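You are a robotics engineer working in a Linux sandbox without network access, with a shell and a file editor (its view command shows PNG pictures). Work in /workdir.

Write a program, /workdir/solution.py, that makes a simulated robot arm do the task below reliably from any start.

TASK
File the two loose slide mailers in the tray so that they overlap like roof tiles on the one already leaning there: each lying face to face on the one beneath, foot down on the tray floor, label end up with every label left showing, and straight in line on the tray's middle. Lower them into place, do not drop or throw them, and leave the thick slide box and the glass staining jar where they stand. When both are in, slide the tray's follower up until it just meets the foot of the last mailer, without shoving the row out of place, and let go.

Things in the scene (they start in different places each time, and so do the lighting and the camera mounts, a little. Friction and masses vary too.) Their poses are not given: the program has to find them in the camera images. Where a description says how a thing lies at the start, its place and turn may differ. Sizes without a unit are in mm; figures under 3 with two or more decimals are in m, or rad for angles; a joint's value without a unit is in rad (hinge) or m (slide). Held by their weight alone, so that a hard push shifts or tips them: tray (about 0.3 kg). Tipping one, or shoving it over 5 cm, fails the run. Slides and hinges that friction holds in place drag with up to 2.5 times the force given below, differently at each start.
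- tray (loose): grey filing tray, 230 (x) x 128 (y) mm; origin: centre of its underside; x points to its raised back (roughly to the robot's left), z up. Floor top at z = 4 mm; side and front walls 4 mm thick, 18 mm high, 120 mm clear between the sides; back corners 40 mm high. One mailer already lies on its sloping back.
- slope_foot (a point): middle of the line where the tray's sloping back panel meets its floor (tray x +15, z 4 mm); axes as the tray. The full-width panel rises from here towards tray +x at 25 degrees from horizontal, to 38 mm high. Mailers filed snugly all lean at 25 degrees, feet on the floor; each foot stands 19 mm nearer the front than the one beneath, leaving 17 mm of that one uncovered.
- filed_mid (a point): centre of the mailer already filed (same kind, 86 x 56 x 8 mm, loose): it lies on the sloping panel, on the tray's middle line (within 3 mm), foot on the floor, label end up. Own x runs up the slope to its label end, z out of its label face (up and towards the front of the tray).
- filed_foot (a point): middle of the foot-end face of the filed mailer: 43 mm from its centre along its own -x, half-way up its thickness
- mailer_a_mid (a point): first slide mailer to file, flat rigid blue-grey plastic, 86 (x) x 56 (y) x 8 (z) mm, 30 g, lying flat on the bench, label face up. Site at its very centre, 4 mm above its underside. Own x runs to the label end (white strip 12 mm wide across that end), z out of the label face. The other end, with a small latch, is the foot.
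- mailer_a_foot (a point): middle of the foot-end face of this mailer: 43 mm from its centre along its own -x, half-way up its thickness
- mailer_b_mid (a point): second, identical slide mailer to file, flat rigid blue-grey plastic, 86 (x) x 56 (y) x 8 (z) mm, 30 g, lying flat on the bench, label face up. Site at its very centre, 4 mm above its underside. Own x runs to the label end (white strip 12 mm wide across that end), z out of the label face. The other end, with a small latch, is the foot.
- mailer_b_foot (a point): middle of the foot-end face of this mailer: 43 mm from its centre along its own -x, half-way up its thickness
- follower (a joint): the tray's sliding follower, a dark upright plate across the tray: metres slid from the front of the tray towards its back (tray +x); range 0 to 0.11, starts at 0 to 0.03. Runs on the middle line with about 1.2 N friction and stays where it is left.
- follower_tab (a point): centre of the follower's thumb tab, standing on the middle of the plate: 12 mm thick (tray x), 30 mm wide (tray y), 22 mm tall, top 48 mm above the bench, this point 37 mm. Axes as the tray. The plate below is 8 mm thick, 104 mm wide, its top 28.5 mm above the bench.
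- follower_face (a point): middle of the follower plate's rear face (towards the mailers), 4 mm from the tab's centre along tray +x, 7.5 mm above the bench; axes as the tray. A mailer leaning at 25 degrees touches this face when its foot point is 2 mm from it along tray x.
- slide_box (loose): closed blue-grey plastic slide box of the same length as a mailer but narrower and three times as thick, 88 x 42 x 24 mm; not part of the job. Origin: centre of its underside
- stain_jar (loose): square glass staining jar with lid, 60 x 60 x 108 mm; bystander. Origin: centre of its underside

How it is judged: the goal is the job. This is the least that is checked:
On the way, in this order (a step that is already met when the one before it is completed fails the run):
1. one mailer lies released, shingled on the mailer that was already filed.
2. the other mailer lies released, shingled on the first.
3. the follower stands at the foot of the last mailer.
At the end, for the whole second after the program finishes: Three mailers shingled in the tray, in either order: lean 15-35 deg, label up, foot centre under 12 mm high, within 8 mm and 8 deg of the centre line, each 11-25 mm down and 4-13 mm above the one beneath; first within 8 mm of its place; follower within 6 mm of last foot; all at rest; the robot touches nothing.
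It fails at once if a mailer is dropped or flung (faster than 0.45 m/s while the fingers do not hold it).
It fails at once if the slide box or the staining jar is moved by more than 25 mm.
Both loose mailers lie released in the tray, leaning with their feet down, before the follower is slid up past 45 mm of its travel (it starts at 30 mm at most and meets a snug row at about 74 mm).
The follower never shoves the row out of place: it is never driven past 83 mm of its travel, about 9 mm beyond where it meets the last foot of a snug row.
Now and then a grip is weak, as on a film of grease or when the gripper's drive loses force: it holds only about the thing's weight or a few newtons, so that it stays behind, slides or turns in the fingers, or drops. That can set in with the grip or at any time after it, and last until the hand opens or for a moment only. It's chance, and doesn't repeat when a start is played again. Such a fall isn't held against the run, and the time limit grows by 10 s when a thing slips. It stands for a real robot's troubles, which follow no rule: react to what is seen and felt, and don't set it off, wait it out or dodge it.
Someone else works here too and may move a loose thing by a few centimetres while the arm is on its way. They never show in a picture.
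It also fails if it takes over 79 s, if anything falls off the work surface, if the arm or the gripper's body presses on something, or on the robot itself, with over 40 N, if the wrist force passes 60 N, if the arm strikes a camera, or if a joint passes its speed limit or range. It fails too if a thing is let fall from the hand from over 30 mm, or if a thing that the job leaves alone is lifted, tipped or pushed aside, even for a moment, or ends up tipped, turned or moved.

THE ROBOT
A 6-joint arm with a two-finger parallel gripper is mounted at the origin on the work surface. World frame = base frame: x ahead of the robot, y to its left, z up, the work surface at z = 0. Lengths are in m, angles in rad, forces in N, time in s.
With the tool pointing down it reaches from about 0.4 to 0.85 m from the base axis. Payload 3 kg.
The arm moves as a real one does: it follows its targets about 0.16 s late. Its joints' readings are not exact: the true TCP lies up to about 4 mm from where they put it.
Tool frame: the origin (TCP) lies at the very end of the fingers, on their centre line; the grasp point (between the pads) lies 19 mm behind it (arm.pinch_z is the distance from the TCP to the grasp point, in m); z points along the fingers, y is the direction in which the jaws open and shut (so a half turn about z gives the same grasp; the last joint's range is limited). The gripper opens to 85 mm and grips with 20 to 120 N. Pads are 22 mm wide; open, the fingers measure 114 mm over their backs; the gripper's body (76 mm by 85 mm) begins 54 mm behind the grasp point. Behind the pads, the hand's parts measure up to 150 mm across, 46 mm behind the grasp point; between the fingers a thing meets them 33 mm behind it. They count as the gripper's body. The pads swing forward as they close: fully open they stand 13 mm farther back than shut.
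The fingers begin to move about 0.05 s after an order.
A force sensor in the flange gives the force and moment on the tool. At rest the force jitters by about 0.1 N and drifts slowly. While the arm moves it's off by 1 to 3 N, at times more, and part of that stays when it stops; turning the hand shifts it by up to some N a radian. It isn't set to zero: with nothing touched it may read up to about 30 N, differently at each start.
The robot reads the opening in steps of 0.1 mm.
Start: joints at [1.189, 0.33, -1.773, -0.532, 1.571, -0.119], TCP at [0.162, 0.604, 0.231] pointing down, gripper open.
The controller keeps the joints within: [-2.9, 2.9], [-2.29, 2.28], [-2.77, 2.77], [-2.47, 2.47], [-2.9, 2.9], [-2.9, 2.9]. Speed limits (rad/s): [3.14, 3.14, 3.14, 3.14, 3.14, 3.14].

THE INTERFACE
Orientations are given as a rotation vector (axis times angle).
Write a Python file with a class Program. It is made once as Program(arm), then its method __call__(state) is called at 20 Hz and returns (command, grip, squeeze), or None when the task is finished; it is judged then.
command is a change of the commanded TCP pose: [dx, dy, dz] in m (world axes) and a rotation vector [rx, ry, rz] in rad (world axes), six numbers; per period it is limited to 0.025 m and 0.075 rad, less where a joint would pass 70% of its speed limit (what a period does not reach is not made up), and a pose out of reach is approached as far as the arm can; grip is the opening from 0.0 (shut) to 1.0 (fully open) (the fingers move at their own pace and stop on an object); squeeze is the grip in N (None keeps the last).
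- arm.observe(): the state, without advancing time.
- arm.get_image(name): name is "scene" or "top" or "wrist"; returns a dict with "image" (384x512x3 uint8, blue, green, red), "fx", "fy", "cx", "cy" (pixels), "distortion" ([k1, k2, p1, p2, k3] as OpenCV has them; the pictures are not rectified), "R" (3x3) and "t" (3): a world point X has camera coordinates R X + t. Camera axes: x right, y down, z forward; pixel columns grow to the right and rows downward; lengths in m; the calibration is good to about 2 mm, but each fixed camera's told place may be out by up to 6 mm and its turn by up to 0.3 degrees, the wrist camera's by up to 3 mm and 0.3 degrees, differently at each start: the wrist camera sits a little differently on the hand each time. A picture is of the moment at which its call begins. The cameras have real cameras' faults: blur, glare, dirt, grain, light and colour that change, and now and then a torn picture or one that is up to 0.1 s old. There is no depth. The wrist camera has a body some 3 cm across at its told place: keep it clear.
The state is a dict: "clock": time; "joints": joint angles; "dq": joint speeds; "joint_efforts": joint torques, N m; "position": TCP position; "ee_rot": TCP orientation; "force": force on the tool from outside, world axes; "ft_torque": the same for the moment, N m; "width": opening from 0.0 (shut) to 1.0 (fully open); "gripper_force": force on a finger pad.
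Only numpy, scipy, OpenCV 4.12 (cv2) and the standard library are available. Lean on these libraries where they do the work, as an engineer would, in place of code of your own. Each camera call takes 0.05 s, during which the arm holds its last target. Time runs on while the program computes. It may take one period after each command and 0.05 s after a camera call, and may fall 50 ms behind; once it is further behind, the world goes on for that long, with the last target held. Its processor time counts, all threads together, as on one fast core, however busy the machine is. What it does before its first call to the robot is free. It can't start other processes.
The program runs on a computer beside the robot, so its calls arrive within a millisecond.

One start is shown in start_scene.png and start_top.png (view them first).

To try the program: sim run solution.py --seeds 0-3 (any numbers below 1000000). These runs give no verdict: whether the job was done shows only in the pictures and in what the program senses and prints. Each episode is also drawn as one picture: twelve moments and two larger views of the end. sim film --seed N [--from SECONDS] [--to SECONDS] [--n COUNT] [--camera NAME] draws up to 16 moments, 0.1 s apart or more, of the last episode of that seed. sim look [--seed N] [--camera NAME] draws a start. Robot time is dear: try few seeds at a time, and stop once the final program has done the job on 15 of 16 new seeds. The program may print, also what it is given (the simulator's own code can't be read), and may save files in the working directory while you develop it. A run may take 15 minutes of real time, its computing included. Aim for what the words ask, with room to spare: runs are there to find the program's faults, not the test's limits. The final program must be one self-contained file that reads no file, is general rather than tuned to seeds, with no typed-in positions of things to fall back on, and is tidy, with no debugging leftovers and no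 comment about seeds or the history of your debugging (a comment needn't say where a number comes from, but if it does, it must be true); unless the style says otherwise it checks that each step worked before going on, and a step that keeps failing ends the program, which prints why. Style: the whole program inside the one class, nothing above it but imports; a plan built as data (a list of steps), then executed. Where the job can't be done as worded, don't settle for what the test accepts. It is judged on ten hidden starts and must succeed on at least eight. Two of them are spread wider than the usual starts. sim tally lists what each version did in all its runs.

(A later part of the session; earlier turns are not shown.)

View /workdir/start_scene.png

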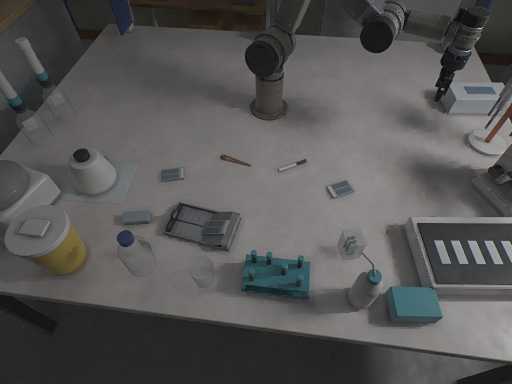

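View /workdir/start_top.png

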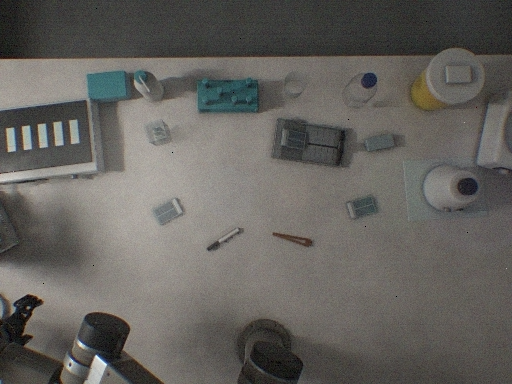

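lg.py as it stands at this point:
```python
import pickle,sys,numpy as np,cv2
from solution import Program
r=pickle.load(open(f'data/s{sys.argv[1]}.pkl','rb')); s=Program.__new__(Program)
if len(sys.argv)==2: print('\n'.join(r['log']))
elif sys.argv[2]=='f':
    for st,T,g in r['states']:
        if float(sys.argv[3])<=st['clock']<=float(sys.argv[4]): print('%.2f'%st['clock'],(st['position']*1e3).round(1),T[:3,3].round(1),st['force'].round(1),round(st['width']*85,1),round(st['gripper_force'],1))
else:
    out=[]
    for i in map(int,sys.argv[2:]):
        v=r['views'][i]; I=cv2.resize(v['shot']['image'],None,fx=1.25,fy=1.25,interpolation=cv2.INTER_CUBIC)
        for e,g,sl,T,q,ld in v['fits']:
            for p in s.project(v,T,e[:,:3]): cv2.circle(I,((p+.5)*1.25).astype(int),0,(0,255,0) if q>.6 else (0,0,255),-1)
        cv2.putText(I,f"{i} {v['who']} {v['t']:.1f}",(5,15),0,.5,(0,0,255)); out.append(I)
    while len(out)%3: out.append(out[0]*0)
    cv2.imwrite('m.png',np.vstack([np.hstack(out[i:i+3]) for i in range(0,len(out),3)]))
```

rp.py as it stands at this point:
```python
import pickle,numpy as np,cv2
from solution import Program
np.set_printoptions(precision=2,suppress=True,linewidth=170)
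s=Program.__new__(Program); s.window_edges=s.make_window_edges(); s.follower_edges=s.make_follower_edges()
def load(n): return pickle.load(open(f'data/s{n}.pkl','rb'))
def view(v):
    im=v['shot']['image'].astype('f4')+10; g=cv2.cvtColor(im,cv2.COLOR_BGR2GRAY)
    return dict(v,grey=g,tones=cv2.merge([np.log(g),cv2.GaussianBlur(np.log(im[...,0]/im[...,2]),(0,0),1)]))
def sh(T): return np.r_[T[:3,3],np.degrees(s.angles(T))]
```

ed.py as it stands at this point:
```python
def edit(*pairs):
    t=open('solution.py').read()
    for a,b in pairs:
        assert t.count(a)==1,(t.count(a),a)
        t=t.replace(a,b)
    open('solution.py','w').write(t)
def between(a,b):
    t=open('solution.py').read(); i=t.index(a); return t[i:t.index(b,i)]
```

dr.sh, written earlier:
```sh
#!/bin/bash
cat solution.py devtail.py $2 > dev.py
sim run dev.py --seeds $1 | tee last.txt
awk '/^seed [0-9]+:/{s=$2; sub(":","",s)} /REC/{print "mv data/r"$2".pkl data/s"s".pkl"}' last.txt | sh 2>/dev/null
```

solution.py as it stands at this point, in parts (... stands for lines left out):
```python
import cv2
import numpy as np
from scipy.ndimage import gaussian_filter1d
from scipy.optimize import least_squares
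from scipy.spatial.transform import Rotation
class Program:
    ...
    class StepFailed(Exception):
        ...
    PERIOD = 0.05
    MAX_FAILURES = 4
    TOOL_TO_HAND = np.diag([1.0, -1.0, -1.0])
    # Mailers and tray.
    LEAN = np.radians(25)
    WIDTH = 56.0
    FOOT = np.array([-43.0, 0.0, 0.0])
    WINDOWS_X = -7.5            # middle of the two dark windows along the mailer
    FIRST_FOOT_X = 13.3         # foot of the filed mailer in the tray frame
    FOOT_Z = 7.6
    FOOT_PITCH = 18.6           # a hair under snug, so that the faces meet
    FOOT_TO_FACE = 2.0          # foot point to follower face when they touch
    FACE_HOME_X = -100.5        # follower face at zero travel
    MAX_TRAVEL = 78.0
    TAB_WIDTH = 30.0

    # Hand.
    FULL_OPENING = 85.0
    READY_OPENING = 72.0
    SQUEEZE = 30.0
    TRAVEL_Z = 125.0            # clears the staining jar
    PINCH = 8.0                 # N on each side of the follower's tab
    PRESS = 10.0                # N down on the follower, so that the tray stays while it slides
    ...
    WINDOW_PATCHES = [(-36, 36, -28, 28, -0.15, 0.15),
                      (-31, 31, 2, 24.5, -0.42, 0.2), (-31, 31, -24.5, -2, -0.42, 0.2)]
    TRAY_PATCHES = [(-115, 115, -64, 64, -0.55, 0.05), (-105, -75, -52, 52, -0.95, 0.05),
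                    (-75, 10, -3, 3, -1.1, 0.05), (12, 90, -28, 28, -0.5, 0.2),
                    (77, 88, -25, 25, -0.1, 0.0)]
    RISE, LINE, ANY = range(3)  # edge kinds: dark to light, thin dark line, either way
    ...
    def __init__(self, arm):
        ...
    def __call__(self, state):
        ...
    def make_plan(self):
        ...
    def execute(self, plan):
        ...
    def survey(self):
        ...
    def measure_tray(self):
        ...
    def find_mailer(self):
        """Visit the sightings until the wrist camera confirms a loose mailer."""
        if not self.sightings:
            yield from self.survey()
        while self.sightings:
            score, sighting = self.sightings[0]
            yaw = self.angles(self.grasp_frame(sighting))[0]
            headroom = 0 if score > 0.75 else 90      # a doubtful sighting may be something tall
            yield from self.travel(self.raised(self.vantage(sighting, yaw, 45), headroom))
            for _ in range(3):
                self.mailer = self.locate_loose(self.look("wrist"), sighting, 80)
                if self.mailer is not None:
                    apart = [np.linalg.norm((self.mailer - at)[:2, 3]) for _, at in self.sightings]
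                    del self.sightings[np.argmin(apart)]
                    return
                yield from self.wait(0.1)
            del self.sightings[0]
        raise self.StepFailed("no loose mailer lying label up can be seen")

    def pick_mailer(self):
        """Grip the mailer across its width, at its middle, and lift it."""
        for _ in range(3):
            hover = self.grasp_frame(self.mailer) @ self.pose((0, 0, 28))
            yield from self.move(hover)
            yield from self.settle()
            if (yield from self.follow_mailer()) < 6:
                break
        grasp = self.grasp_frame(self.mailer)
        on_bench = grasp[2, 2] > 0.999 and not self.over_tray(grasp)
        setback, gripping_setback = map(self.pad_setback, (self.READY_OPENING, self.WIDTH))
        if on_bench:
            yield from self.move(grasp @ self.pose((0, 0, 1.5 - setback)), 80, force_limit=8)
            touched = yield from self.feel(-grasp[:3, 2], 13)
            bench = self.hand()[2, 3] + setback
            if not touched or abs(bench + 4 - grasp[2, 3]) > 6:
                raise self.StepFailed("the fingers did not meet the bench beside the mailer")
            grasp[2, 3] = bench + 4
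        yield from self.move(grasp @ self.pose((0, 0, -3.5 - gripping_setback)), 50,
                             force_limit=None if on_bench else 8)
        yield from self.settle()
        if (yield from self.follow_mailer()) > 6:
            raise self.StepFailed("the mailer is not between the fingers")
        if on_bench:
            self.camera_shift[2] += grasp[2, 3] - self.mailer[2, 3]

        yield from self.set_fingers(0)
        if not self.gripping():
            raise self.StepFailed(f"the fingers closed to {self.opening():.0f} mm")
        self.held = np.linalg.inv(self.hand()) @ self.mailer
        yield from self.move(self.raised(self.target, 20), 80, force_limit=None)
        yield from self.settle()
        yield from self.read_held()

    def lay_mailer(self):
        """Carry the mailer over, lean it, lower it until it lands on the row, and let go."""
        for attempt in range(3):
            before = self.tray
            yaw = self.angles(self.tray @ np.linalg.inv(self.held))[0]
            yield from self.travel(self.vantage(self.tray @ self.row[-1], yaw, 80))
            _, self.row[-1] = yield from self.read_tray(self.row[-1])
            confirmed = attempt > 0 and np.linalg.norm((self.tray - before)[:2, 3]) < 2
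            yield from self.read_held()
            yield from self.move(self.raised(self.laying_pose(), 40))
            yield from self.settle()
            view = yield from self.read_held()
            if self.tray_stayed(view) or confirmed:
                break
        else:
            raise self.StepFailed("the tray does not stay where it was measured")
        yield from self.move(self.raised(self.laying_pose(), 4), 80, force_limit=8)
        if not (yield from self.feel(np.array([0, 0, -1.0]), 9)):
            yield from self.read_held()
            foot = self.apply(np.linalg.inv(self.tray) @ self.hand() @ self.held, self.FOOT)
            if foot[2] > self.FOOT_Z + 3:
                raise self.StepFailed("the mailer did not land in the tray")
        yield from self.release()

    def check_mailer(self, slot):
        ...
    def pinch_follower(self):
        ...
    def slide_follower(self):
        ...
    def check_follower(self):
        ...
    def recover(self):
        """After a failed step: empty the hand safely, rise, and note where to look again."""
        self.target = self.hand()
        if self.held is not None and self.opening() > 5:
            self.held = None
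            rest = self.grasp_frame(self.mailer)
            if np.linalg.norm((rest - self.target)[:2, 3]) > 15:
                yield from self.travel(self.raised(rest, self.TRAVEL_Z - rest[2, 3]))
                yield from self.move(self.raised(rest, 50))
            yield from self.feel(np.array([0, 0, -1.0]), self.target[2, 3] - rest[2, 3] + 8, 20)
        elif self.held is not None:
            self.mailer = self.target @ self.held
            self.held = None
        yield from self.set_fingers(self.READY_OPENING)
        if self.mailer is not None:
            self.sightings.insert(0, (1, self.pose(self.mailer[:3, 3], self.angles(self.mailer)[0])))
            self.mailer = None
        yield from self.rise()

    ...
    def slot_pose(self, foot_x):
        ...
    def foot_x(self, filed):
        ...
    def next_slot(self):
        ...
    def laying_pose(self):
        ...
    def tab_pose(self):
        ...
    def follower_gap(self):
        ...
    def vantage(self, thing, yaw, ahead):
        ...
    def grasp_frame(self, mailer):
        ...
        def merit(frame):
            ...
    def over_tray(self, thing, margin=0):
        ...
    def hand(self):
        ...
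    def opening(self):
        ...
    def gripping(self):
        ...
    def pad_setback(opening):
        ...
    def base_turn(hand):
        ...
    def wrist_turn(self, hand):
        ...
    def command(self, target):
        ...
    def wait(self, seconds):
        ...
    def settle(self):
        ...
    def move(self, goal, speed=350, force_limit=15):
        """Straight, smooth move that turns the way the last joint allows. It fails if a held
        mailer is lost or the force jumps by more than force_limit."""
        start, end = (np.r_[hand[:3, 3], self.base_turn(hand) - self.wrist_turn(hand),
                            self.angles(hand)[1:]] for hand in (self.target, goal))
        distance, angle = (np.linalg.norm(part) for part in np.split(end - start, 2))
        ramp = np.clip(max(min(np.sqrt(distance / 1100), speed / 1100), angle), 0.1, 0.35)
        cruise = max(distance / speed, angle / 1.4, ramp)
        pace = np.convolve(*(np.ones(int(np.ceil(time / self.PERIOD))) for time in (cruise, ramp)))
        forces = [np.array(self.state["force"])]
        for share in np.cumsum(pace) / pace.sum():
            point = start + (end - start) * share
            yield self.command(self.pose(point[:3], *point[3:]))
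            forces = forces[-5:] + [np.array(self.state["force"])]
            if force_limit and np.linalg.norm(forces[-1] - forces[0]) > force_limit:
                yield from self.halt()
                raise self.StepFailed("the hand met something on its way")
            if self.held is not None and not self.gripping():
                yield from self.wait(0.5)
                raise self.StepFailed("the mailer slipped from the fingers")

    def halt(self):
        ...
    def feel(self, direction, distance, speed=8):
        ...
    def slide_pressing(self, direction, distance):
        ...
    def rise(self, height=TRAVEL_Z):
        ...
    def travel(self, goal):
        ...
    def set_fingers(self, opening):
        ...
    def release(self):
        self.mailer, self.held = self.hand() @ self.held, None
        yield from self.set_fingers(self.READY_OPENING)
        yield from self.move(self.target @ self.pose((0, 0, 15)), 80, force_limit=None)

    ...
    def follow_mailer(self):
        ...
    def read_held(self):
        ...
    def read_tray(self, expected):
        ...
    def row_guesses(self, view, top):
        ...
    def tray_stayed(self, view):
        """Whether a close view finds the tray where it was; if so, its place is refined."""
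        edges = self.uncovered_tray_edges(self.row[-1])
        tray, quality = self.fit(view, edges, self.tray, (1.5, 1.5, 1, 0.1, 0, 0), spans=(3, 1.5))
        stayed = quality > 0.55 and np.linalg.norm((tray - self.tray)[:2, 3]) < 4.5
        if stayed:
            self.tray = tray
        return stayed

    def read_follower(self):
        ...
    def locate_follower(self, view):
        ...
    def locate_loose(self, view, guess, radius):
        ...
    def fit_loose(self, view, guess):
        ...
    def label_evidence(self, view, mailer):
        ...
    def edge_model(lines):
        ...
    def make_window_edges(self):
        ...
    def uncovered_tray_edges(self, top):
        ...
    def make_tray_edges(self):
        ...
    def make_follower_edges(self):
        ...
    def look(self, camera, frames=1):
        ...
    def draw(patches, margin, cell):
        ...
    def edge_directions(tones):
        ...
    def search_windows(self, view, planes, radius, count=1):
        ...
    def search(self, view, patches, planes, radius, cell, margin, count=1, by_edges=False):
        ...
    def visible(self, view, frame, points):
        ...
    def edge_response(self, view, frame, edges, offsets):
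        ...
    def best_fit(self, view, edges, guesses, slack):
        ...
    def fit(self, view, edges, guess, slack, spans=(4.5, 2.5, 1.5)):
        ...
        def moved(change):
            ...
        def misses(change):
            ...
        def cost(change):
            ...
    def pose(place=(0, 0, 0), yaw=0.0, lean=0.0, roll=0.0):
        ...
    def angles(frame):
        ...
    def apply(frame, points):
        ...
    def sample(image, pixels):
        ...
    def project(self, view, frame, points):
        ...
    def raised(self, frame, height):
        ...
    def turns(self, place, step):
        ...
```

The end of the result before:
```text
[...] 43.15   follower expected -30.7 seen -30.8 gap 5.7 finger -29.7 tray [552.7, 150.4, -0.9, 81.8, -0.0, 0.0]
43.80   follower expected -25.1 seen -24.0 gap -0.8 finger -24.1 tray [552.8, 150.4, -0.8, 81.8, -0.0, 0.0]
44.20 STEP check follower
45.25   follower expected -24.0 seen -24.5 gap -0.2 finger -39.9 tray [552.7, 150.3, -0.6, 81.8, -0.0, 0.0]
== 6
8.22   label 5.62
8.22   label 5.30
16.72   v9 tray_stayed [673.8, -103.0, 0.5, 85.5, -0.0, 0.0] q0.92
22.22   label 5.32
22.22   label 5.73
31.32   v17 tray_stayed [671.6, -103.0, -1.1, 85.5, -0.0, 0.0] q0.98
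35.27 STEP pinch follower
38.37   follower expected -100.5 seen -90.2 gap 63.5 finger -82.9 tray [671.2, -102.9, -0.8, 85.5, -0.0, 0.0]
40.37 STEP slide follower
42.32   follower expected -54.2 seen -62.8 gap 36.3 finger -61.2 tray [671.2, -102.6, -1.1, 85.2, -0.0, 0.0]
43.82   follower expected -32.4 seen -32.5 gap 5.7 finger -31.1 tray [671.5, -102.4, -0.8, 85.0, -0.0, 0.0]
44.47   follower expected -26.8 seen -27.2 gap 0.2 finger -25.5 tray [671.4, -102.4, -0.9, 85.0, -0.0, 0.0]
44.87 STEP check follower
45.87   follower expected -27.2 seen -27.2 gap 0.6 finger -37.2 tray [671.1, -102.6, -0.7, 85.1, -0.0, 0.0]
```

```bash
cd /workdir; python3 lg.py 2 | sed -n '/pick mailer 2/,/find mailer 2/p' | head -50;  python3 lg.py 2 f 25.6 29.2|cut -c1-100; python3 lg.py 6 f 39.9 42.4|cut -c1-100; python3 lg.py 4 f 11.6 12.8
python3 - <<'E'
from rp import *
for n in range(2,7):
    S=load(n)['states']; F=np.array([a['force'] for a,_,_ in S]); t=np.array([a['clock'] for a,_,_ in S]); d=np.linalg.norm(F[10:]-F[:-10],axis=1)
    from scipy.signal import find_peaks
    print(n,[(round(float(t[i+10]),1),int(d[i])) for i in find_peaks(d,height=10,distance=30)[0]])
E
python3 lg.py 2 13 14 17
```

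View /workdir/m.png

View /workdir/pics/film_19_4.png

```text
22.16 STEP pick mailer 2
23.36   v12 fit_loose [455.5, -279.2, 4.4, 63.1, 0.5, 0.3] q1.00
23.36   v12 fit_loose [455.4, -279.3, 4.1, 63.0, -0.0, 0.0] q1.00
25.31   feel True went 6.8 [455.6, -279.4, -9.5, 63.0, 0.0, -0.1]
25.96   v13 fit_loose [455.3, -279.1, 4.3, 62.9, -0.2, 0.9] q1.00
25.96   v13 fit_loose [455.3, -279.1, 4.1, 63.0, -0.0, 0.0] q1.00
27.01   v14 best_fit [454.4, -278.4, 23.3, 63.0, 0.0, 0.1] q0.00
27.01   v14 best_fit [454.4, -278.4, 23.3, 63.1, -12.0, 0.2] q0.00
27.01   v14 best_fit [454.4, -278.4, 23.3, 63.0, 12.0, 0.2] q0.00
27.01   v14 best_fit [451.7, -283.7, 23.3, 63.0, 0.0, 0.1] q0.00
27.01   v14 best_fit [451.7, -283.7, 23.3, 63.1, -12.0, 0.2] q0.00
27.01   v14 best_fit [451.7, -283.7, 23.3, 63.0, 12.0, 0.2] q0.00
27.01   v14 best_fit [457.2, -273.0, 23.3, 63.0, 0.0, 0.1] q0.00
27.01   v14 best_fit [457.2, -273.0, 23.3, 63.1, -12.0, 0.2] q0.00
27.01   v14 best_fit [457.2, -273.0, 23.3, 63.0, 12.0, 0.2] q0.00
27.16   v15 best_fit [454.4, -278.3, 23.3, 63.0, 0.0, 0.2] q0.00
27.16   v15 best_fit [454.4, -278.3, 23.3, 63.1, -12.0, 0.2] q0.00
27.16   v15 best_fit [454.4, -278.3, 23.3, 63.0, 12.0, 0.2] q0.00
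27.16   v15 best_fit [451.7, -283.7, 23.3, 63.0, 0.0, 0.2] q0.00
27.16   v15 best_fit [451.7, -283.7, 23.3, 63.1, -12.0, 0.2] q0.00
27.16   v15 best_fit [451.7, -283.7, 23.3, 63.0, 12.0, 0.2] q0.00
27.16   v15 best_fit [457.1, -273.0, 23.3, 63.0, 0.0, 0.2] q0.00
27.16   v15 best_fit [457.1, -273.0, 23.3, 63.1, -12.0, 0.2] q0.00
27.16   v15 best_fit [457.1, -273.0, 23.3, 63.0, 12.0, 0.2] q0.00
27.31   v16 best_fit [454.4, -278.4, 23.3, 63.0, 0.0, 0.2] q0.00
27.31   v16 best_fit [454.4, -278.4, 23.3, 63.1, -12.0, 0.2] q0.00
27.31   v16 best_fit [454.4, -278.4, 23.3, 63.0, 12.0, 0.2] q0.00
27.31   v16 best_fit [451.7, -283.7, 23.3, 63.0, 0.0, 0.2] q0.00
27.31   v16 best_fit [451.7, -283.7, 23.3, 63.1, -12.0, 0.2] q0.00
27.31   v16 best_fit [451.7, -283.7, 23.3, 63.0, 12.0, 0.2] q0.00
27.31   v16 best_fit [457.1, -273.0, 23.3, 63.0, 0.0, 0.2] q0.00
27.31   v16 best_fit [457.1, -273.0, 23.3, 63.1, -12.0, 0.2] q0.00
27.31   v16 best_fit [457.1, -273.0, 23.3, 63.0, 12.0, 0.2] q0.00
28.86 STEP find mailer 2
29.81 STEP pick mailer 2
31.02   v18 fit_loose [456.0, -279.4, 3.0, 62.9, -0.3, 0.5] q1.00
31.02   v18 fit_loose [456.0, -279.3, 3.1, 63.0, -0.0, 0.0] q1.00
32.77   feel True went 5.9 [456.0, -279.7, -9.5, 62.9, -0.1, -0.1]
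33.42   v19 fit_loose [455.9, -279.2, 2.8, 63.0, 0.0, 0.5] q1.00
33.42   v19 fit_loose [455.9, -279.2, 2.7, 63.0, -0.0, 0.0] q1.00
34.47   v20 best_fit [456.4, -279.2, 22.4, 62.7, -1.5, 0.4] q0.93
34.47   held [0.5, -0.3, 7.3, -0.2, -1.4, 0.4] open 54.7 31.728749871253967
34.47 STEP lay mailer 2
36.57   v21 best_fit [624.5, -19.8, 24.6, 74.2, 26.0, 0.1] q1.00
36.57   v21 best_fit [614.4, -52.5, 0.1, 73.9, -0.0, 0.0] q0.93
36.62   v22 best_fit [603.0, -96.6, 132.5, 74.0, -1.4, 0.6] q0.92
36.62   held [0.4, -0.4, 7.1, -0.2, -1.4, 0.6] open 54.7 31.735503673553467
37.82   v23 best_fit [619.2, -37.0, 66.2, 73.9, 24.5, 0.3] q0.96
37.82   held [0.1, -0.4, 7.3, -0.3, -1.9, 0.8] open 54.7 31.741150617599487
37.82   v23 tray_stayed [615.3, -52.7, 0.1, 74.0, -0.0, 0.0] q1.00
25.61 [ 456.1 -279.7   -7.1] [ 455.4 -279.3   -4.9] [ -0.6  -3.4 -11.8] 72.0 0.0
25.66 [ 456.2 -279.8   -6.4] [ 455.4 -279.3   -4.9] [ -0.3  -3.6 -11.5] 72.0 0.0
25.71 [ 456.3 -279.9   -5.6] [ 455.4 -279.3   -4.9] [ -0.5  -3.6 -11.8] 72.0 0.0
25.76 [ 456.5 -280.    -5.1] [ 455.4 -279.3   -4.9] [ -0.1  -3.6 -11.8] 72.0 0.0
25.81 [ 456.6 -280.1   -4.6] [ 455.4 -279.3   -4.9] [ -0.3  -3.2 -11.9] 72.0 0.0
25.86 [ 456.6 -280.2   -4.2] [ 455.4 -279.3   -4.9] [ -0.2  -3.5 -12.1] 72.0 0.0
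25.91 [ 456.7 -280.2   -4. ] [ 455.4 -279.3   -4.9] [ -0.3  -3.7 -12. ] 72.0 0.0
25.96 [ 456.9 -280.    -3.8] [ 455.4 -279.3   -4.9] [ -0.2  -3.5 -11.6] 72.0 0.0
26.06 [ 457.  -280.1   -3.6] [ 455.4 -279.3   -4.9] [ -0.2  -3.2 -11.8] 72.0 0.0
26.11 [ 457.  -280.1   -3.5] [ 455.4 -279.3   -4.9] [ -0.2  -3.6 -11.8] 66.2 0.0
26.16 [ 456.6 -279.8   -3.7] [ 455.4 -279.3   -4.9] [ -1.7  -2.7 -10.6] 59.1 0.8
26.21 [ 456.5 -279.7   -3.6] [ 455.4 -279.3   -4.9] [-5.  -0.1 -2.9] 54.8 29.5
26.26 [ 456.5 -279.7   -3.5] [ 455.4 -279.3   -4.9] [-2.4 -1.9 -6.8] 54.7 30.8
26.31 [ 456.5 -279.7   -3.5] [ 455.4 -279.3   -4.9] [-2.6 -2.1 -6.7] 54.7 30.8
26.36 [ 456.5 -279.7   -3.5] [ 455.4 -279.3   -4.9] [-2.4 -1.9 -6.7] 54.7 30.8
26.41 [ 456.5 -279.7   -3.5] [ 455.4 -279.3   -2.9] [ -0.7  -3.8 -11.1] 54.7 31.9
26.46 [ 456.3 -279.5   -3.6] [ 455.4 -279.3    1.1] [ -0.3  -3.9 -12.4] 55.2 16.7
26.51 [ 455.7 -279.1   -2.9] [ 455.4 -279.3    5.1] [ -0.6  -3.6 -13. ] 55.6 3.1
26.56 [ 455.6 -278.9   -0.9] [ 455.4 -279.3    9.1] [ -0.5  -4.1 -12.7] 55.8 1.0
26.61 [ 455.6 -278.9    2.2] [ 455.4 -279.3   13.1] [ -0.4  -3.2 -12.4] 55.8 0.5
26.66 [ 455.7 -279.     5.8] [ 455.4 -279.3   15.1] [ -0.3  -3.  -11.8] 54.0 0.0
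26.71 [ 455.8 -279.1    9.4] [ 455.4 -279.3   15.1] [ -0.4  -3.7 -12.2] 47.3 0.0
26.76 [ 455.8 -279.1   12.2] [ 455.4 -279.3   15.1] [ -0.4  -3.9 -11.6] 39.5 0.0
26.81 [ 455.9 -279.1   14. ] [ 455.4 -279.3   15.1] [ -1.1  -3.6 -11. ] 31.7 0.0
26.86 [ 455.8 -279.1   14.9] [ 455.4 -279.3   15.1] [ -0.9  -3.7 -11.3] 23.8 0.0
26.91 [ 455.7 -279.    15.3] [ 455.4 -279.3   15.1] [ -0.7  -3.6 -11.5] 15.7 0.0
26.96 [ 455.7 -279.    15.5] [ 455.4 -279.3   15.1] [ -0.9  -3.5 -11.8] 7.8 0.0
27.01 [ 455.6 -279.    15.6] [ 455.4 -279.3   15.1] [ -0.7  -3.4 -11.9] 0.8 0.0
27.11 [ 455.6 -278.9   15.7] [ 455.4 -279.3   15.1] [ -0.7  -3.7 -11.9] 0.0 0.0
27.16 [ 455.6 -278.9   15.7] [ 455.4 -279.3   15.1] [ -0.6  -3.5 -11.8] 0.0 0.0
27.26 [ 455.6 -278.9   15.7] [ 455.4 -279.3   15.1] [ -0.8  -3.4 -11.7] 0.0 0.0
27.31 [ 455.6 -279.    15.7] [ 455.4 -279.3   15.1] [ -0.7  -3.5 -11.6] 0.0 0.0
27.41 [ 455.6 -278.9   15.7] [ 455.4 -279.3   15.1] [ -0.7  -3.5 -11.8] 0.0 0.0
27.46 [ 455.6 -278.9   15.7] [ 455.4 -279.3   15.1] [ -0.7  -3.6 -11.8] 0.0 0.0
27.51 [ 455.6 -278.9   15.7] [ 455.6 -278.9   15.7] [ -1.   -3.5 -11.9] 0.0 0.0
27.56 [ 455.6 -278.9   15.7] [ 455.6 -278.9   15.7] [ -0.9  -3.8 -11.9] 5.9 0.0
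27.61 [ 455.6 -278.9   15.7] [ 455.6 -278.9   15.7] [ -0.7  -3.6 -11.7] 13.3 0.0
27.66 [ 455.6 -279.    15.7] [ 455.6 -278.9   15.7] [ -0.7  -3.6 -11.7] 20.7 0.0
27.71 [ 455.6 -278.9   15.7] [ 455.6 -278.9   15.7] [ -0.7  -3.6 -11.8] 28.2 0.0
27.76 [ 455.6 -279.    15.7] [ 455.6 -278.9   15.7] [ -0.7  -3.5 -11.7] 35.6 0.0
27.81 [ 455.6 -278.9   15.7] [ 455.6 -278.9   15.7] [ -0.6  -3.7 -11.8] 43.0 0.0
27.86 [ 455.6 -278.9   15.7] [ 455.6 -278.9   15.7] [ -0.5  -3.5 -11.8] 50.4 0.0
27.91 [ 455.6 -278.9   15.7] [ 455.6 -278.9   15.7] [ -0.8  -3.6 -11.4] 57.8 0.0
27.96 [ 455.6 -278.9   15.7] [ 455.6 -278.9   15.7] [ -0.6  -3.5 -12. ] 65.0 0.0
28.01 [ 455.6 -278.9   15.7] [ 455.6 -278.9   15.7] [ -0.6  -3.5 -11.7] 71.2 0.0
28.06 [ 455.6 -279.    15.7] [ 455.6 -278.9   15.7] [ -0.8  -3.6 -11.9] 72.0 0.0
28.11 [ 455.6 -278.9   15.7] [ 455.6 -278.9   15.7] [ -0.8  -3.5 -11.7] 72.0 0.0
28.16 [ 455.6 -278.9   15.7] [ 455.6 -278.9   15.7] [ -0.7  -3.7 -12.1] 72.0 0.0
28.21 [ 455.6 -279.    15.7] [ 455.6 -278.9   15.7] [ -0.6  -3.6 -11.9] 72.0 0.0
28.26 [ 455.6 -278.9   15.7] [ 455.6 -278.9   17.9] [ -0.7  -3.5 -11.8] 72.0 0.0
28.31 [ 455.7 -279.    16. ] [ 455.6 -278.9   22.4] [ -0.9  -3.5 -12.3] 72.0 0.0
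28.36 [ 455.8 -279.1   17.3] [ 455.6 -278.9   29.1] [ -0.2  -3.7 -12. ] 72.0 0.0
28.41 [ 455.5 -278.9   19.9] [ 455.6 -278.9   38. ] [ -0.6  -3.1 -12.5] 72.0 0.0
28.46 [ 455.4 -278.8   24.3] [ 455.6 -278.9   49.2] [  0.4  -3.4 -12.9] 72.0 0.0
28.51 [ 455.5 -278.9   30.9] [ 455.6 -278.9   62.5] [ -0.   -3.5 -13.1] 72.0 0.0
28.56 [ 455.6 -278.9   39.6] [ 455.6 -278.9   78.2] [  0.2  -3.5 -12.5] 72.0 0.0
28.61 [ 455.6 -279.    50.3] [ 455.6 -278.9   91.5] [  0.3  -3.3 -13.3] 72.0 0.0
28.66 [ 455.1 -278.5   62.2] [ 455.6 -278.9  102.7] [  0.4  -4.4 -12.6] 72.0 0.0
28.71 [ 453.9 -277.6   73.9] [ 455.6 -278.9  111.6] [  0.9  -3.9 -12. ] 72.0 0.0
28.76 [ 452.9 -276.7   84.9] [ 455.6 -278.9  118.3] [ -0.6  -2.9 -12.3] 72.0 0.0
28.81 [ 452.6 -276.5   95.3] [ 455.6 -278.9  122.8] [  0.6  -3.1 -11. ] 72.0 0.0
28.86 [ 452.6 -276.5  104.1] [ 455.6 -278.9  125. ] [ -0.1  -2.7 -11.4] 72.0 0.0
28.91 [ 452.5 -276.4  110.9] [ 454.8 -280.5  125. ] [ -1.2  -2.9 -11.1] 72.0 0.0
28.96 [ 452.5 -276.3  115.7] [ 453.  -283.7  125. ] [ -0.9  -3.3 -11.1] 72.0 0.0
29.01 [ 452.7 -276.6  118.7] [ 450.4 -288.4  125. ] [ -0.3  -3.4 -11.7] 72.0 0.0
29.06 [ 453.  -277.4  120.7] [ 447.  -294.7  125. ] [  0.3  -2.9 -11.6] 72.0 0.0
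29.11 [ 452.  -280.6  122. ] [ 442.7 -302.6  125. ] [  0.5  -3.1 -11.9] 72.0 0.0
29.16 [ 449.9 -285.7  122.8] [ 439.2 -309.   125. ] [  0.1  -2.6 -11.9] 72.0 0.0
39.92 [ 663.5 -200.5   37.3] [ 663.5 -200.9   36.2] [-4.8 11.6  1. ] 50.0 0.0
39.97 [ 663.5 -200.5   36.9] [ 663.5 -200.9   36.2] [-4.9 11.4  1.4] 50.0 0.0
40.02 [ 663.5 -200.5   36.8] [ 663.5 -200.9   36.2] [-5.  11.   1.3] 50.0 0.0
40.07 [ 663.5 -200.5   36.7] [ 663.5 -200.9   36.2] [-5.1 11.3  1.4] 50.0 0.0
40.12 [ 663.5 -200.5   36.6] [ 663.5 -200.9   36.2] [-4.9 11.   1.3] 44.2 0.0
40.17 [ 663.5 -200.5   36.6] [ 663.5 -200.9   36.2] [-5.  11.3  1.4] 36.8 0.0
40.22 [ 663.5 -200.5   36.6] [ 663.5 -200.9   36.2] [-8.3 10.9  3. ] 30.2 1.3
40.27 [ 663.6 -200.5   36.7] [ 663.5 -200.9   36.2] [-7.  11.4  4.8] 29.7 6.3
40.32 [ 663.5 -200.5   36.7] [ 663.5 -200.9   36.2] [-7.4 11.5  4.6] 29.7 6.4
40.37 [ 663.5 -200.5   36.6] [ 663.5 -200.9   36.2] [-7.3 11.6  4.3] 29.7 6.4
40.42 [ 663.6 -200.5   36.7] [ 663.5 -200.9   36. ] [-7.4 11.6  4.6] 29.7 6.4
40.47 [ 663.6 -200.5   36.7] [ 663.5 -200.9   35.9] [-7.3 11.5  4.7] 29.6 7.0
40.52 [ 663.5 -200.5   36.6] [ 663.5 -200.9   35.7] [-7.3 11.7  4.7] 29.6 7.5
40.57 [ 663.6 -200.5   36.7] [ 663.5 -200.9   35.6] [-7.5 11.5  4.9] 29.6 7.9
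40.62 [ 663.6 -200.5   36.7] [ 663.5 -200.9   35.5] [-7.4 11.6  4.9] 29.6 8.1
40.67 [ 663.6 -200.6   36.6] [ 663.5 -200.9   35.4] [-10.   12.6   8.6] 29.6 8.5
40.72 [ 663.8 -200.6   36.6] [ 663.7 -199.4   35.3] [-11.7  13.7  12. ] 29.6 8.7
40.77 [ 663.8 -200.6   36.6] [ 663.8 -197.9   35.3] [-11.9  13.8  12.3] 29.6 8.8
40.82 [ 663.9 -200.7   36.6] [ 663.9 -196.4   35.3] [-10.4  13.7   9. ] 29.6 8.5
40.87 [ 664.  -200.7   36.7] [ 664.  -194.9   35.3] [-8.1 13.3  5.1] 29.6 8.1
40.92 [ 663.9 -200.6   36.6] [ 664.  -194.9   35.2] [-4.8 11.7  7.2] 29.6 8.3
40.97 [ 663.8 -200.6   36.6] [ 664.1 -193.4   35.1] [-2.8 10.6  7.2] 29.6 8.3
41.02 [ 663.8 -200.6   36.6] [ 664.2 -191.9   35. ] [-1.1 10.1  7.6] 29.6 8.4
41.07 [ 663.7 -200.6   36.6] [ 664.4 -190.4   34.9] [-0.8  9.   8.4] 29.6 8.5
41.12 [ 663.7 -200.1   36.5] [ 664.5 -188.9   34.9] [-1.1  8.4 10.1] 29.6 8.6
41.17 [ 663.9 -199.    36.5] [ 664.6 -187.4   34.9] [-2.8  8.3 14.5] 29.6 9.0
41.22 [ 664.  -197.6   36.2] [ 664.7 -185.9   34.9] [-1.6  8.3 14.3] 29.6 9.0
41.27 [ 664.1 -196.2   36. ] [ 664.8 -184.4   35. ] [-1.3  8.2 14.2] 29.6 9.1
41.32 [ 664.2 -194.7   35.8] [ 664.9 -182.9   35. ] [-0.6  8.1 14.3] 29.6 9.2
41.37 [ 664.3 -193.2   35.5] [ 665.1 -181.4   35.1] [ 1.1  8.3 13.7] 29.6 8.6
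41.42 [ 664.4 -191.6   35.3] [ 665.2 -179.9   35.1] [ 1.6  8.2 13.4] 29.6 8.0
41.47 [ 664.4 -190.1   34.9] [ 665.3 -178.4   35.2] [ 1.7  8.  12.4] 29.7 7.8
41.52 [ 664.4 -188.5   34.5] [ 665.4 -176.9   35.2] [ 1.7  8.2 12.1] 29.7 7.8
41.57 [ 664.5 -187.    34.2] [ 665.5 -175.4   35.2] [ 1.9  8.5 13.2] 29.7 8.0
41.62 [ 664.5 -185.5   33.9] [ 665.6 -174.    35.3] [ 2.5  8.2 13. ] 29.7 8.1
41.67 [ 664.6 -183.9   33.6] [ 665.8 -172.5   35.3] [ 3.1  7.8 13.5] 29.7 8.2
41.72 [ 664.6 -182.4   33.3] [ 665.9 -171.    35.3] [ 3.6  8.6 13.2] 29.7 8.3
41.77 [ 664.7 -180.9   33.1] [ 666.  -169.5   35.4] [ 3.5  8.7 13.9] 29.7 8.4
41.82 [ 664.7 -179.3   32.8] [ 666.1 -168.    35.4] [ 3.7  8.8 13.6] 29.7 8.4
41.87 [ 664.7 -177.8   32.4] [ 666.2 -166.5   35.5] [ 2.7  8.4 13.1] 29.7 8.2
41.92 [ 664.7 -176.2   32.1] [ 666.3 -165.    35.5] [ 2.5  8.3 12. ] 29.7 8.1
41.97 [ 664.6 -174.7   32.1] [ 666.3 -165.    35.5] [ 1.4  8.3 11.2] 29.7 7.8
42.02 [ 664.7 -173.4   32.1] [ 666.3 -165.    35.5] [ 1.2  8.2 10.6] 29.7 7.7
42.07 [ 664.8 -172.5   32.1] [ 666.3 -165.    35.5] [ 1.6  8.4 10.7] 29.7 7.7
42.12 [ 664.8 -172.    32.1] [ 666.3 -165.    35.5] [ 1.4  8.5 10.9] 29.7 7.7
42.17 [ 664.8 -171.7   32.1] [ 666.3 -165.    35.5] [ 1.3  8.6 10.9] 29.7 7.7
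42.22 [ 664.8 -171.6   32.1] [ 666.3 -165.    35.5] [ 1.3  8.6 10.8] 29.7 7.7
42.27 [ 664.8 -171.5   32.1] [ 666.3 -165.    35.5] [ 1.4  8.4 10.9] 29.7 7.7
42.32 [ 664.8 -171.5   32.1] [ 666.3 -165.    35.5] [ 1.3  8.5 11. ] 29.7 7.7
11.62 [ 425.7 -291.3   -3.7] [ 424.4 -290.5   -4.9] [-9.7 -0.2 -3.2] 66.2 0.0
11.68 [ 425.3 -291.    -3.8] [ 424.4 -290.5   -4.9] [-10.8  -0.1  -2.3] 59.1 0.6
11.72 [ 425.3 -290.9   -3.7] [ 424.4 -290.5   -4.9] [-14.4   4.5   6.8] 54.8 29.3
11.78 [ 425.3 -291.    -3.6] [ 424.4 -290.5   -4.9] [-12.    2.1   2.6] 54.7 30.5
11.82 [ 425.3 -291.    -3.6] [ 424.4 -290.5   -4.9] [-12.    2.1   2.8] 54.7 30.5
11.88 [ 425.3 -290.9   -3.6] [ 424.4 -290.5   -4.9] [-12.    1.9   2.7] 54.7 30.5
11.93 [ 425.3 -291.    -3.7] [ 424.4 -290.5   -2.9] [-9.2 -0.6 -2.2] 54.7 32.2
11.97 [ 425.1 -290.8   -3.7] [ 424.4 -290.5    1.1] [-8.7 -0.3 -3.6] 55.4 10.1
12.03 [ 424.7 -290.4   -3. ] [ 424.4 -290.5    5.1] [-9.3 -0.5 -3.8] 55.6 2.2
12.07 [ 424.5 -290.3   -0.9] [ 424.4 -290.5    9.1] [-9.3 -0.5 -3.5] 55.8 0.9
12.12 [ 424.5 -290.2    2.2] [ 424.4 -290.5   13.1] [-10.   -0.   -3.4] 55.8 0.4
12.18 [ 424.6 -290.3    5.7] [ 424.4 -290.5   15.1] [-9.9 -0.1 -3.1] 54.4 0.0
12.22 [ 424.7 -290.4    9.3] [ 424.4 -290.5   15.1] [-9.8 -0.4 -3.3] 48.5 0.0
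12.28 [ 424.8 -290.4   12.2] [ 424.4 -290.5   15.1] [-9.3 -0.4 -2.7] 40.7 0.0
12.32 [ 424.8 -290.4   14. ] [ 424.4 -290.5   15.1] [-9.5 -0.3 -1.9] 32.9 0.0
12.38 [ 424.7 -290.4   14.9] [ 424.4 -290.5   15.1] [-9.6 -0.4 -2.2] 25.0 0.0
12.43 [ 424.7 -290.4   15.4] [ 424.4 -290.5   15.1] [-9.8 -0.1 -3. ] 17.1 0.0
12.47 [ 424.6 -290.3   15.6] [ 424.4 -290.5   15.1] [-9.6 -0.3 -2.9] 9.0 0.0
12.53 [ 424.6 -290.3   15.6] [ 424.4 -290.5   15.1] [-9.4 -0.3 -3. ] 1.3 0.0
12.62 [ 424.5 -290.3   15.6] [ 424.4 -290.5   17.4] [-9.7 -0.2 -3. ] 0.0 0.0
12.68 [ 424.5 -290.2   15.9] [ 424.4 -290.5   17.4] [-9.5 -0.1 -3.3] 0.0 0.0
12.72 [ 424.5 -290.2   16.6] [ 424.4 -290.5   17.4] [-9.6 -0.3 -2.9] 0.0 0.0
12.78 [ 424.5 -290.3   17.2] [ 424.4 -290.5   17.4] [-9.5 -0.7 -2.9] 0.0 0.0
2 [(10.9, 15), (25.9, 31), (33.4, 29), (39.8, 12), (45.5, 18), (49.3, 12)]
3 [(12.7, 20), (27.5, 24), (34.3, 16), (42.5, 16), (46.1, 15)]
4 [(10.9, 30), (18.8, 28), (26.9, 10), (33.6, 26), (41.4, 19), (46.9, 15), (51.0, 12)]
5 [(11.1, 30), (25.3, 30), (32.4, 24), (39.9, 16), (44.4, 13)]
6 [(12.2, 25), (18.4, 10), (25.7, 30), (33.5, 10), (41.4, 13), (44.7, 12)]
```

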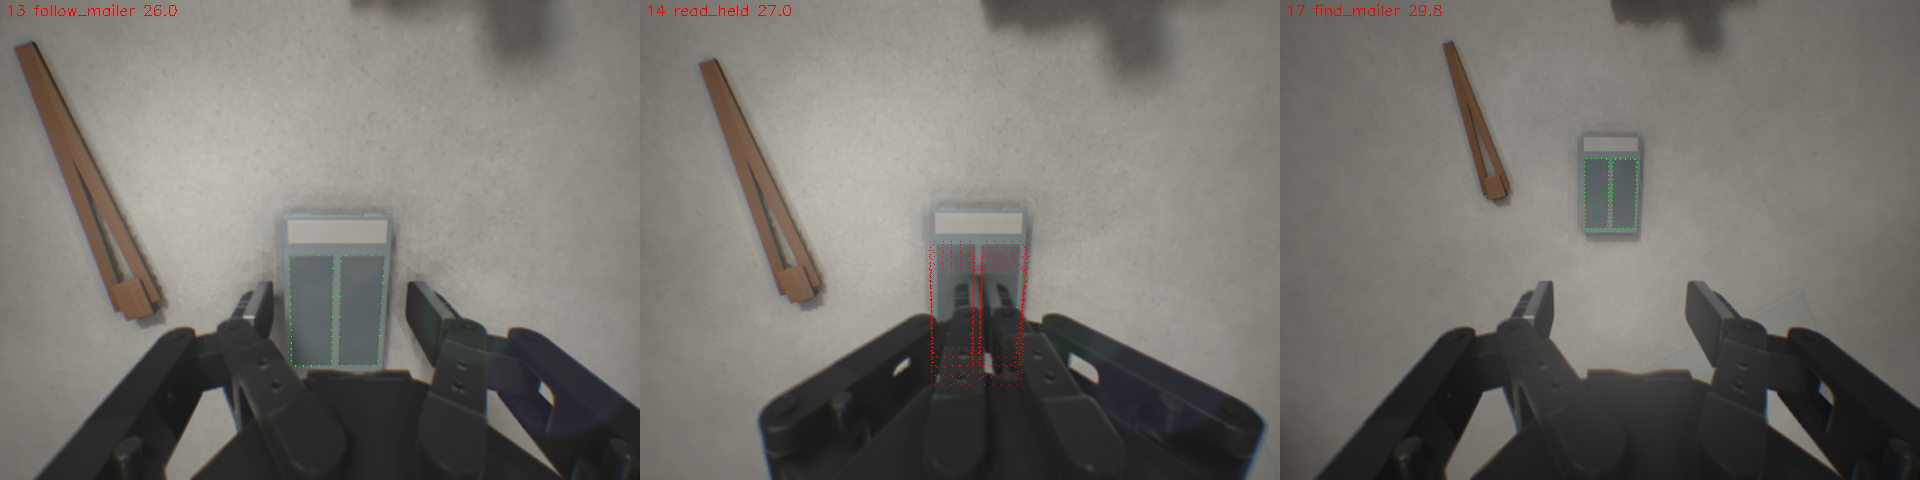

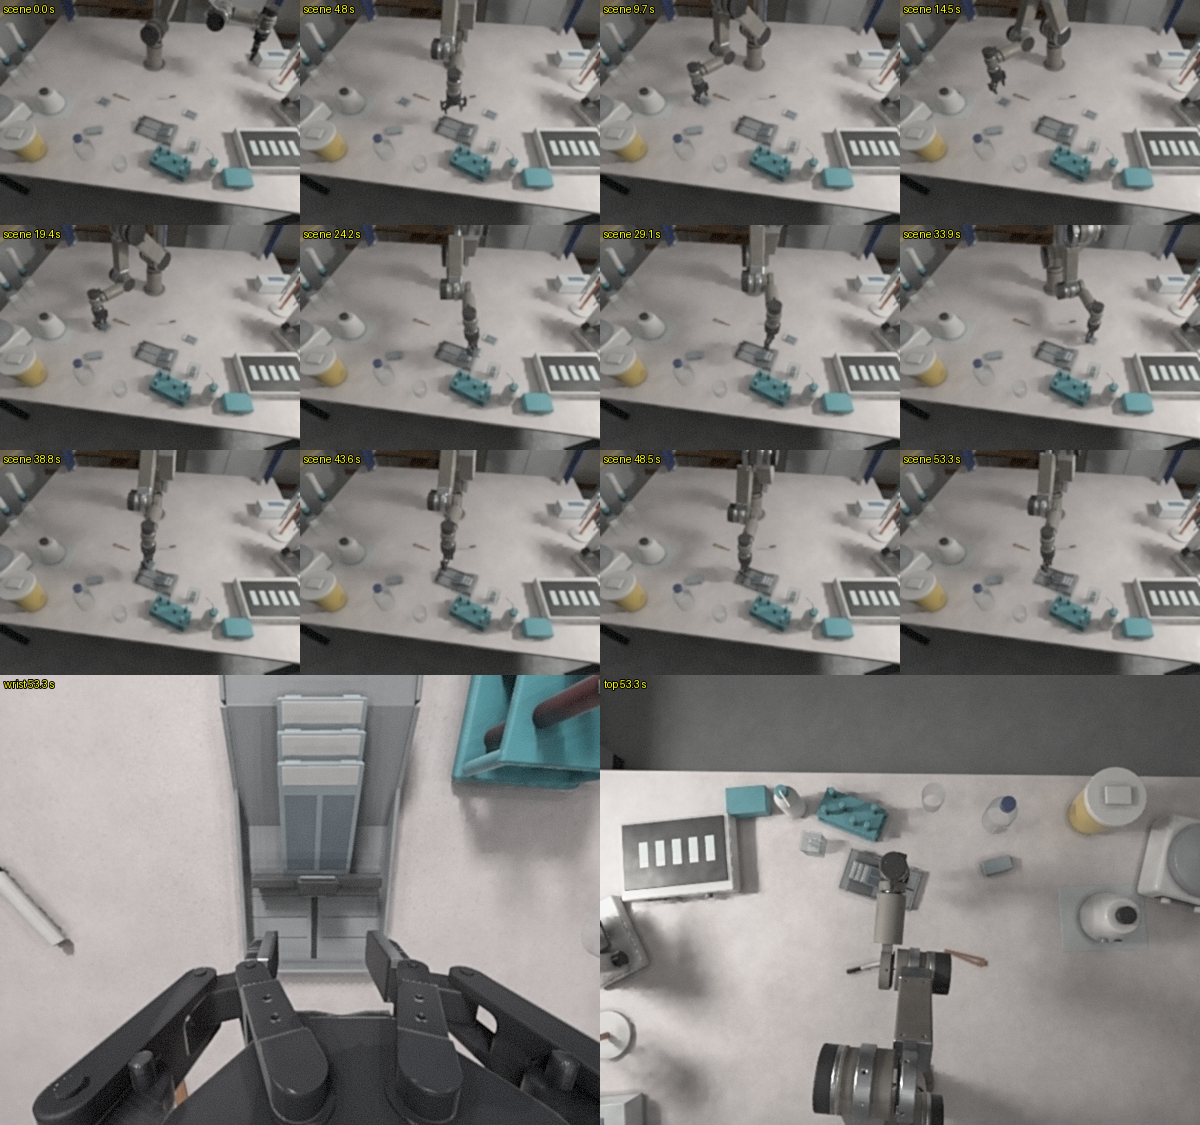

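```bash
cd /workdir; python3 - <<'E'
from ed import *
edit((between('        for attempt in range(3):\n            before','        yield from self.move(self.raised(self.laying_pose(), 4),'),'''        yaw = self.angles(self.laying_pose())[0]
        yield from self.rise()
        yield from self.move(self.vantage(self.laying_pose(), yaw, 0))
        shifted = np.inf
        for _ in range(3):
            yield from self.move(self.raised(self.laying_pose(), 45))
            yield from self.settle()
            view = yield from self.read_held()
            if self.tray_stayed(view) or shifted < 3:
                break
            before = self.tray
            yield from self.travel(self.vantage(self.tray @ self.row[-1], yaw, 80))
            _, self.row[-1] = yield from self.read_tray(self.row[-1])
            shifted = np.linalg.norm((self.tray - before)[:2, 3])
        else:
            raise self.StepFailed("the tray does not stay where it was measured")
'''),
("stayed = quality > 0.55","stayed = quality > 0.8"),
("FOOT_PITCH = 18.6           # a hair under snug, so that the faces meet","FOOT_PITCH = 19.0"),
('''        for _ in range(3):
            view = self.look("wrist")
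            guesses = [view''','''        for _ in range(3):
            yield from self.check_grip()
            view = self.look("wrist")
            guesses = [view'''),
('''            if self.held is not None and not self.gripping():
                yield from self.wait(0.5)
                raise self.StepFailed("the mailer slipped from the fingers")
''','''            yield from self.check_grip()

    def check_grip(self):
        if self.held is not None and not self.gripping():
            self.mailer, self.held = self.hand() @ self.held, None
            raise self.StepFailed("the mailer slipped from the fingers")
'''.replace('''            self.mailer, self.held = self.hand() @ self.held, None
''','''            lost_at = self.hand() @ self.held
            yield from self.wait(0.4)
            if self.opening() < 5:
                self.mailer, self.held = lost_at, None
''')),
("if self.held is not None and self.opening() > 5:","if self.held is not None:"),
('''        elif self.held is not None:
            self.mailer = self.target @ self.held
            self.held = None
''',''),
)
E
for d in 170 70 0 ; do cat > xd$d.py <<E

_B2=Program
class Program(_B2):
    n=0
    def command(s,t):
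        c=super().command(t)
        if s.n==0 and s.held is not None:
            d=(s.laying_pose()-s.hand())[:3,3]
            if (np.hypot(*d[:2])<$d) or (np.hypot(*d[:2])<10 and d[2]>-75): s.n=1; print('inject',s.state['clock'])
        if 0<s.n<5: s.n+=1; return c[0],58/85,c[2]
        return c
E
done; ./dr.sh 8 xd170.py; ./dr.sh 9-10 xd70.py; ./dr.sh 11 xd0.py
```

```text
seed 8: ran (74.61 s, 2.56 s of it while the program computed)
  peaks (forces smoothed over 0.04 s; joint_speed as a share of its limit): {'wrist_N': 29.93, 'joint_speed': 0.49}; upsets: ['mailer_a was moved 16 mm at 2.4 s']
  printed:
    inject 14.7333
    15.5 s: 'lay mailer 1' failed: the mailer slipped from the fingers
    21.0 s: 'pick mailer 1' failed: the hand met something on its way
    27.7 s: 'pick mailer 1' failed: the mailer is no longer in sight
    37.7 s: 'lay mailer 1' failed: the tray and its top mailer cannot be made out
    52.6 s: 'lay mailer 1' failed: the tray and its top mailer cannot be made out
    67.4 s: 'lay mailer 1' failed: the tray and its top mailer cannot be made out
    Giving up: 'lay mailer 1' keeps failing: the tray and its top mailer cannot be made out
    REC 1799219494221 shift [ 1.5 -1.3 -0.4]
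seed 8 drawn, picture: /workdir/pics/film_20_8.png
1 run
seed 9: ran (59.24 s, 0.84 s of it while the program computed)
  peaks (forces smoothed over 0.04 s; joint_speed as a share of its limit): {'wrist_N': 33.66, 'joint_speed': 0.45}; upsets: ['mailer_a was moved 22 mm at 6.8 s']
  printed:
    inject 15.55
    16.3 s: 'lay mailer 1' failed: the mailer slipped from the fingers
    27.1 s: 'check mailer 1' failed: it leaves 22.0 mm uncovered, -0.9 mm and -0.1 deg off the middle line, leaning 24 deg
    Mailer 1 leaves 18.6 mm uncovered, +0.3 mm and +0.1 deg off the middle line, leaning 26 deg.
    Mailer 2 leaves 16.9 mm uncovered, -0.0 mm and +0.2 deg off the middle line, leaning 25 deg.
    Follower at 72.8 mm of travel, gap 1.0 mm.
    Done: both mailers are filed and the follower is closed.
    REC 1799219578806 shift [ 0.3  0.7 -1.6]
seed 10: ran (59.2 s, 0.7 s of it while the program computed)
  peaks (forces smoothed over 0.04 s; joint_speed as a share of its limit): {'wrist_N': 22.33, 'joint_speed': 0.59}
  printed:
    inject 13.8917
    14.6 s: 'lay mailer 1' failed: the mailer slipped from the fingers
    20.0 s: 'pick mailer 1' failed: the mailer slipped from the fingers
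    Mailer 1 leaves 18.3 mm uncovered, -0.1 mm and +0.4 deg off the middle line, leaning 25 deg.
    Mailer 2 leaves 17.2 mm uncovered, -0.1 mm and +0.2 deg off the middle line, leaning 25 deg.
    Follower at 72.8 mm of travel, gap 0.3 mm.
    Done: both mailers are filed and the follower is closed.
    REC 1799219578763 shift [ 2.5 -2.8  0.5]
seed 9 drawn, picture: /workdir/pics/film_22_9.png
seed 10 drawn, picture: /workdir/pics/film_22_10.png
2 run
seed 11: ran (57.35 s, 0.5 s of it while the program computed)
  peaks (forces smoothed over 0.04 s; joint_speed as a share of its limit): {'wrist_N': 21.85, 'joint_speed': 0.6}
  printed:
    inject 15.8917
    16.9 s: 'lay mailer 1' failed: the mailer slipped from the fingers
    Mailer 1 leaves 16.5 mm uncovered, -0.5 mm and -0.4 deg off the middle line, leaning 26 deg.
    Mailer 2 leaves 17.3 mm uncovered, -0.4 mm and -0.4 deg off the middle line, leaning 26 deg.
    Follower at 73.2 mm of travel, gap 0.6 mm.
    Done: both mailers are filed and the follower is closed.
    REC 1799219649397 shift [3.  0.7 0.5]
seed 11 drawn, picture: /workdir/pics/film_23_11.png
1 run
```

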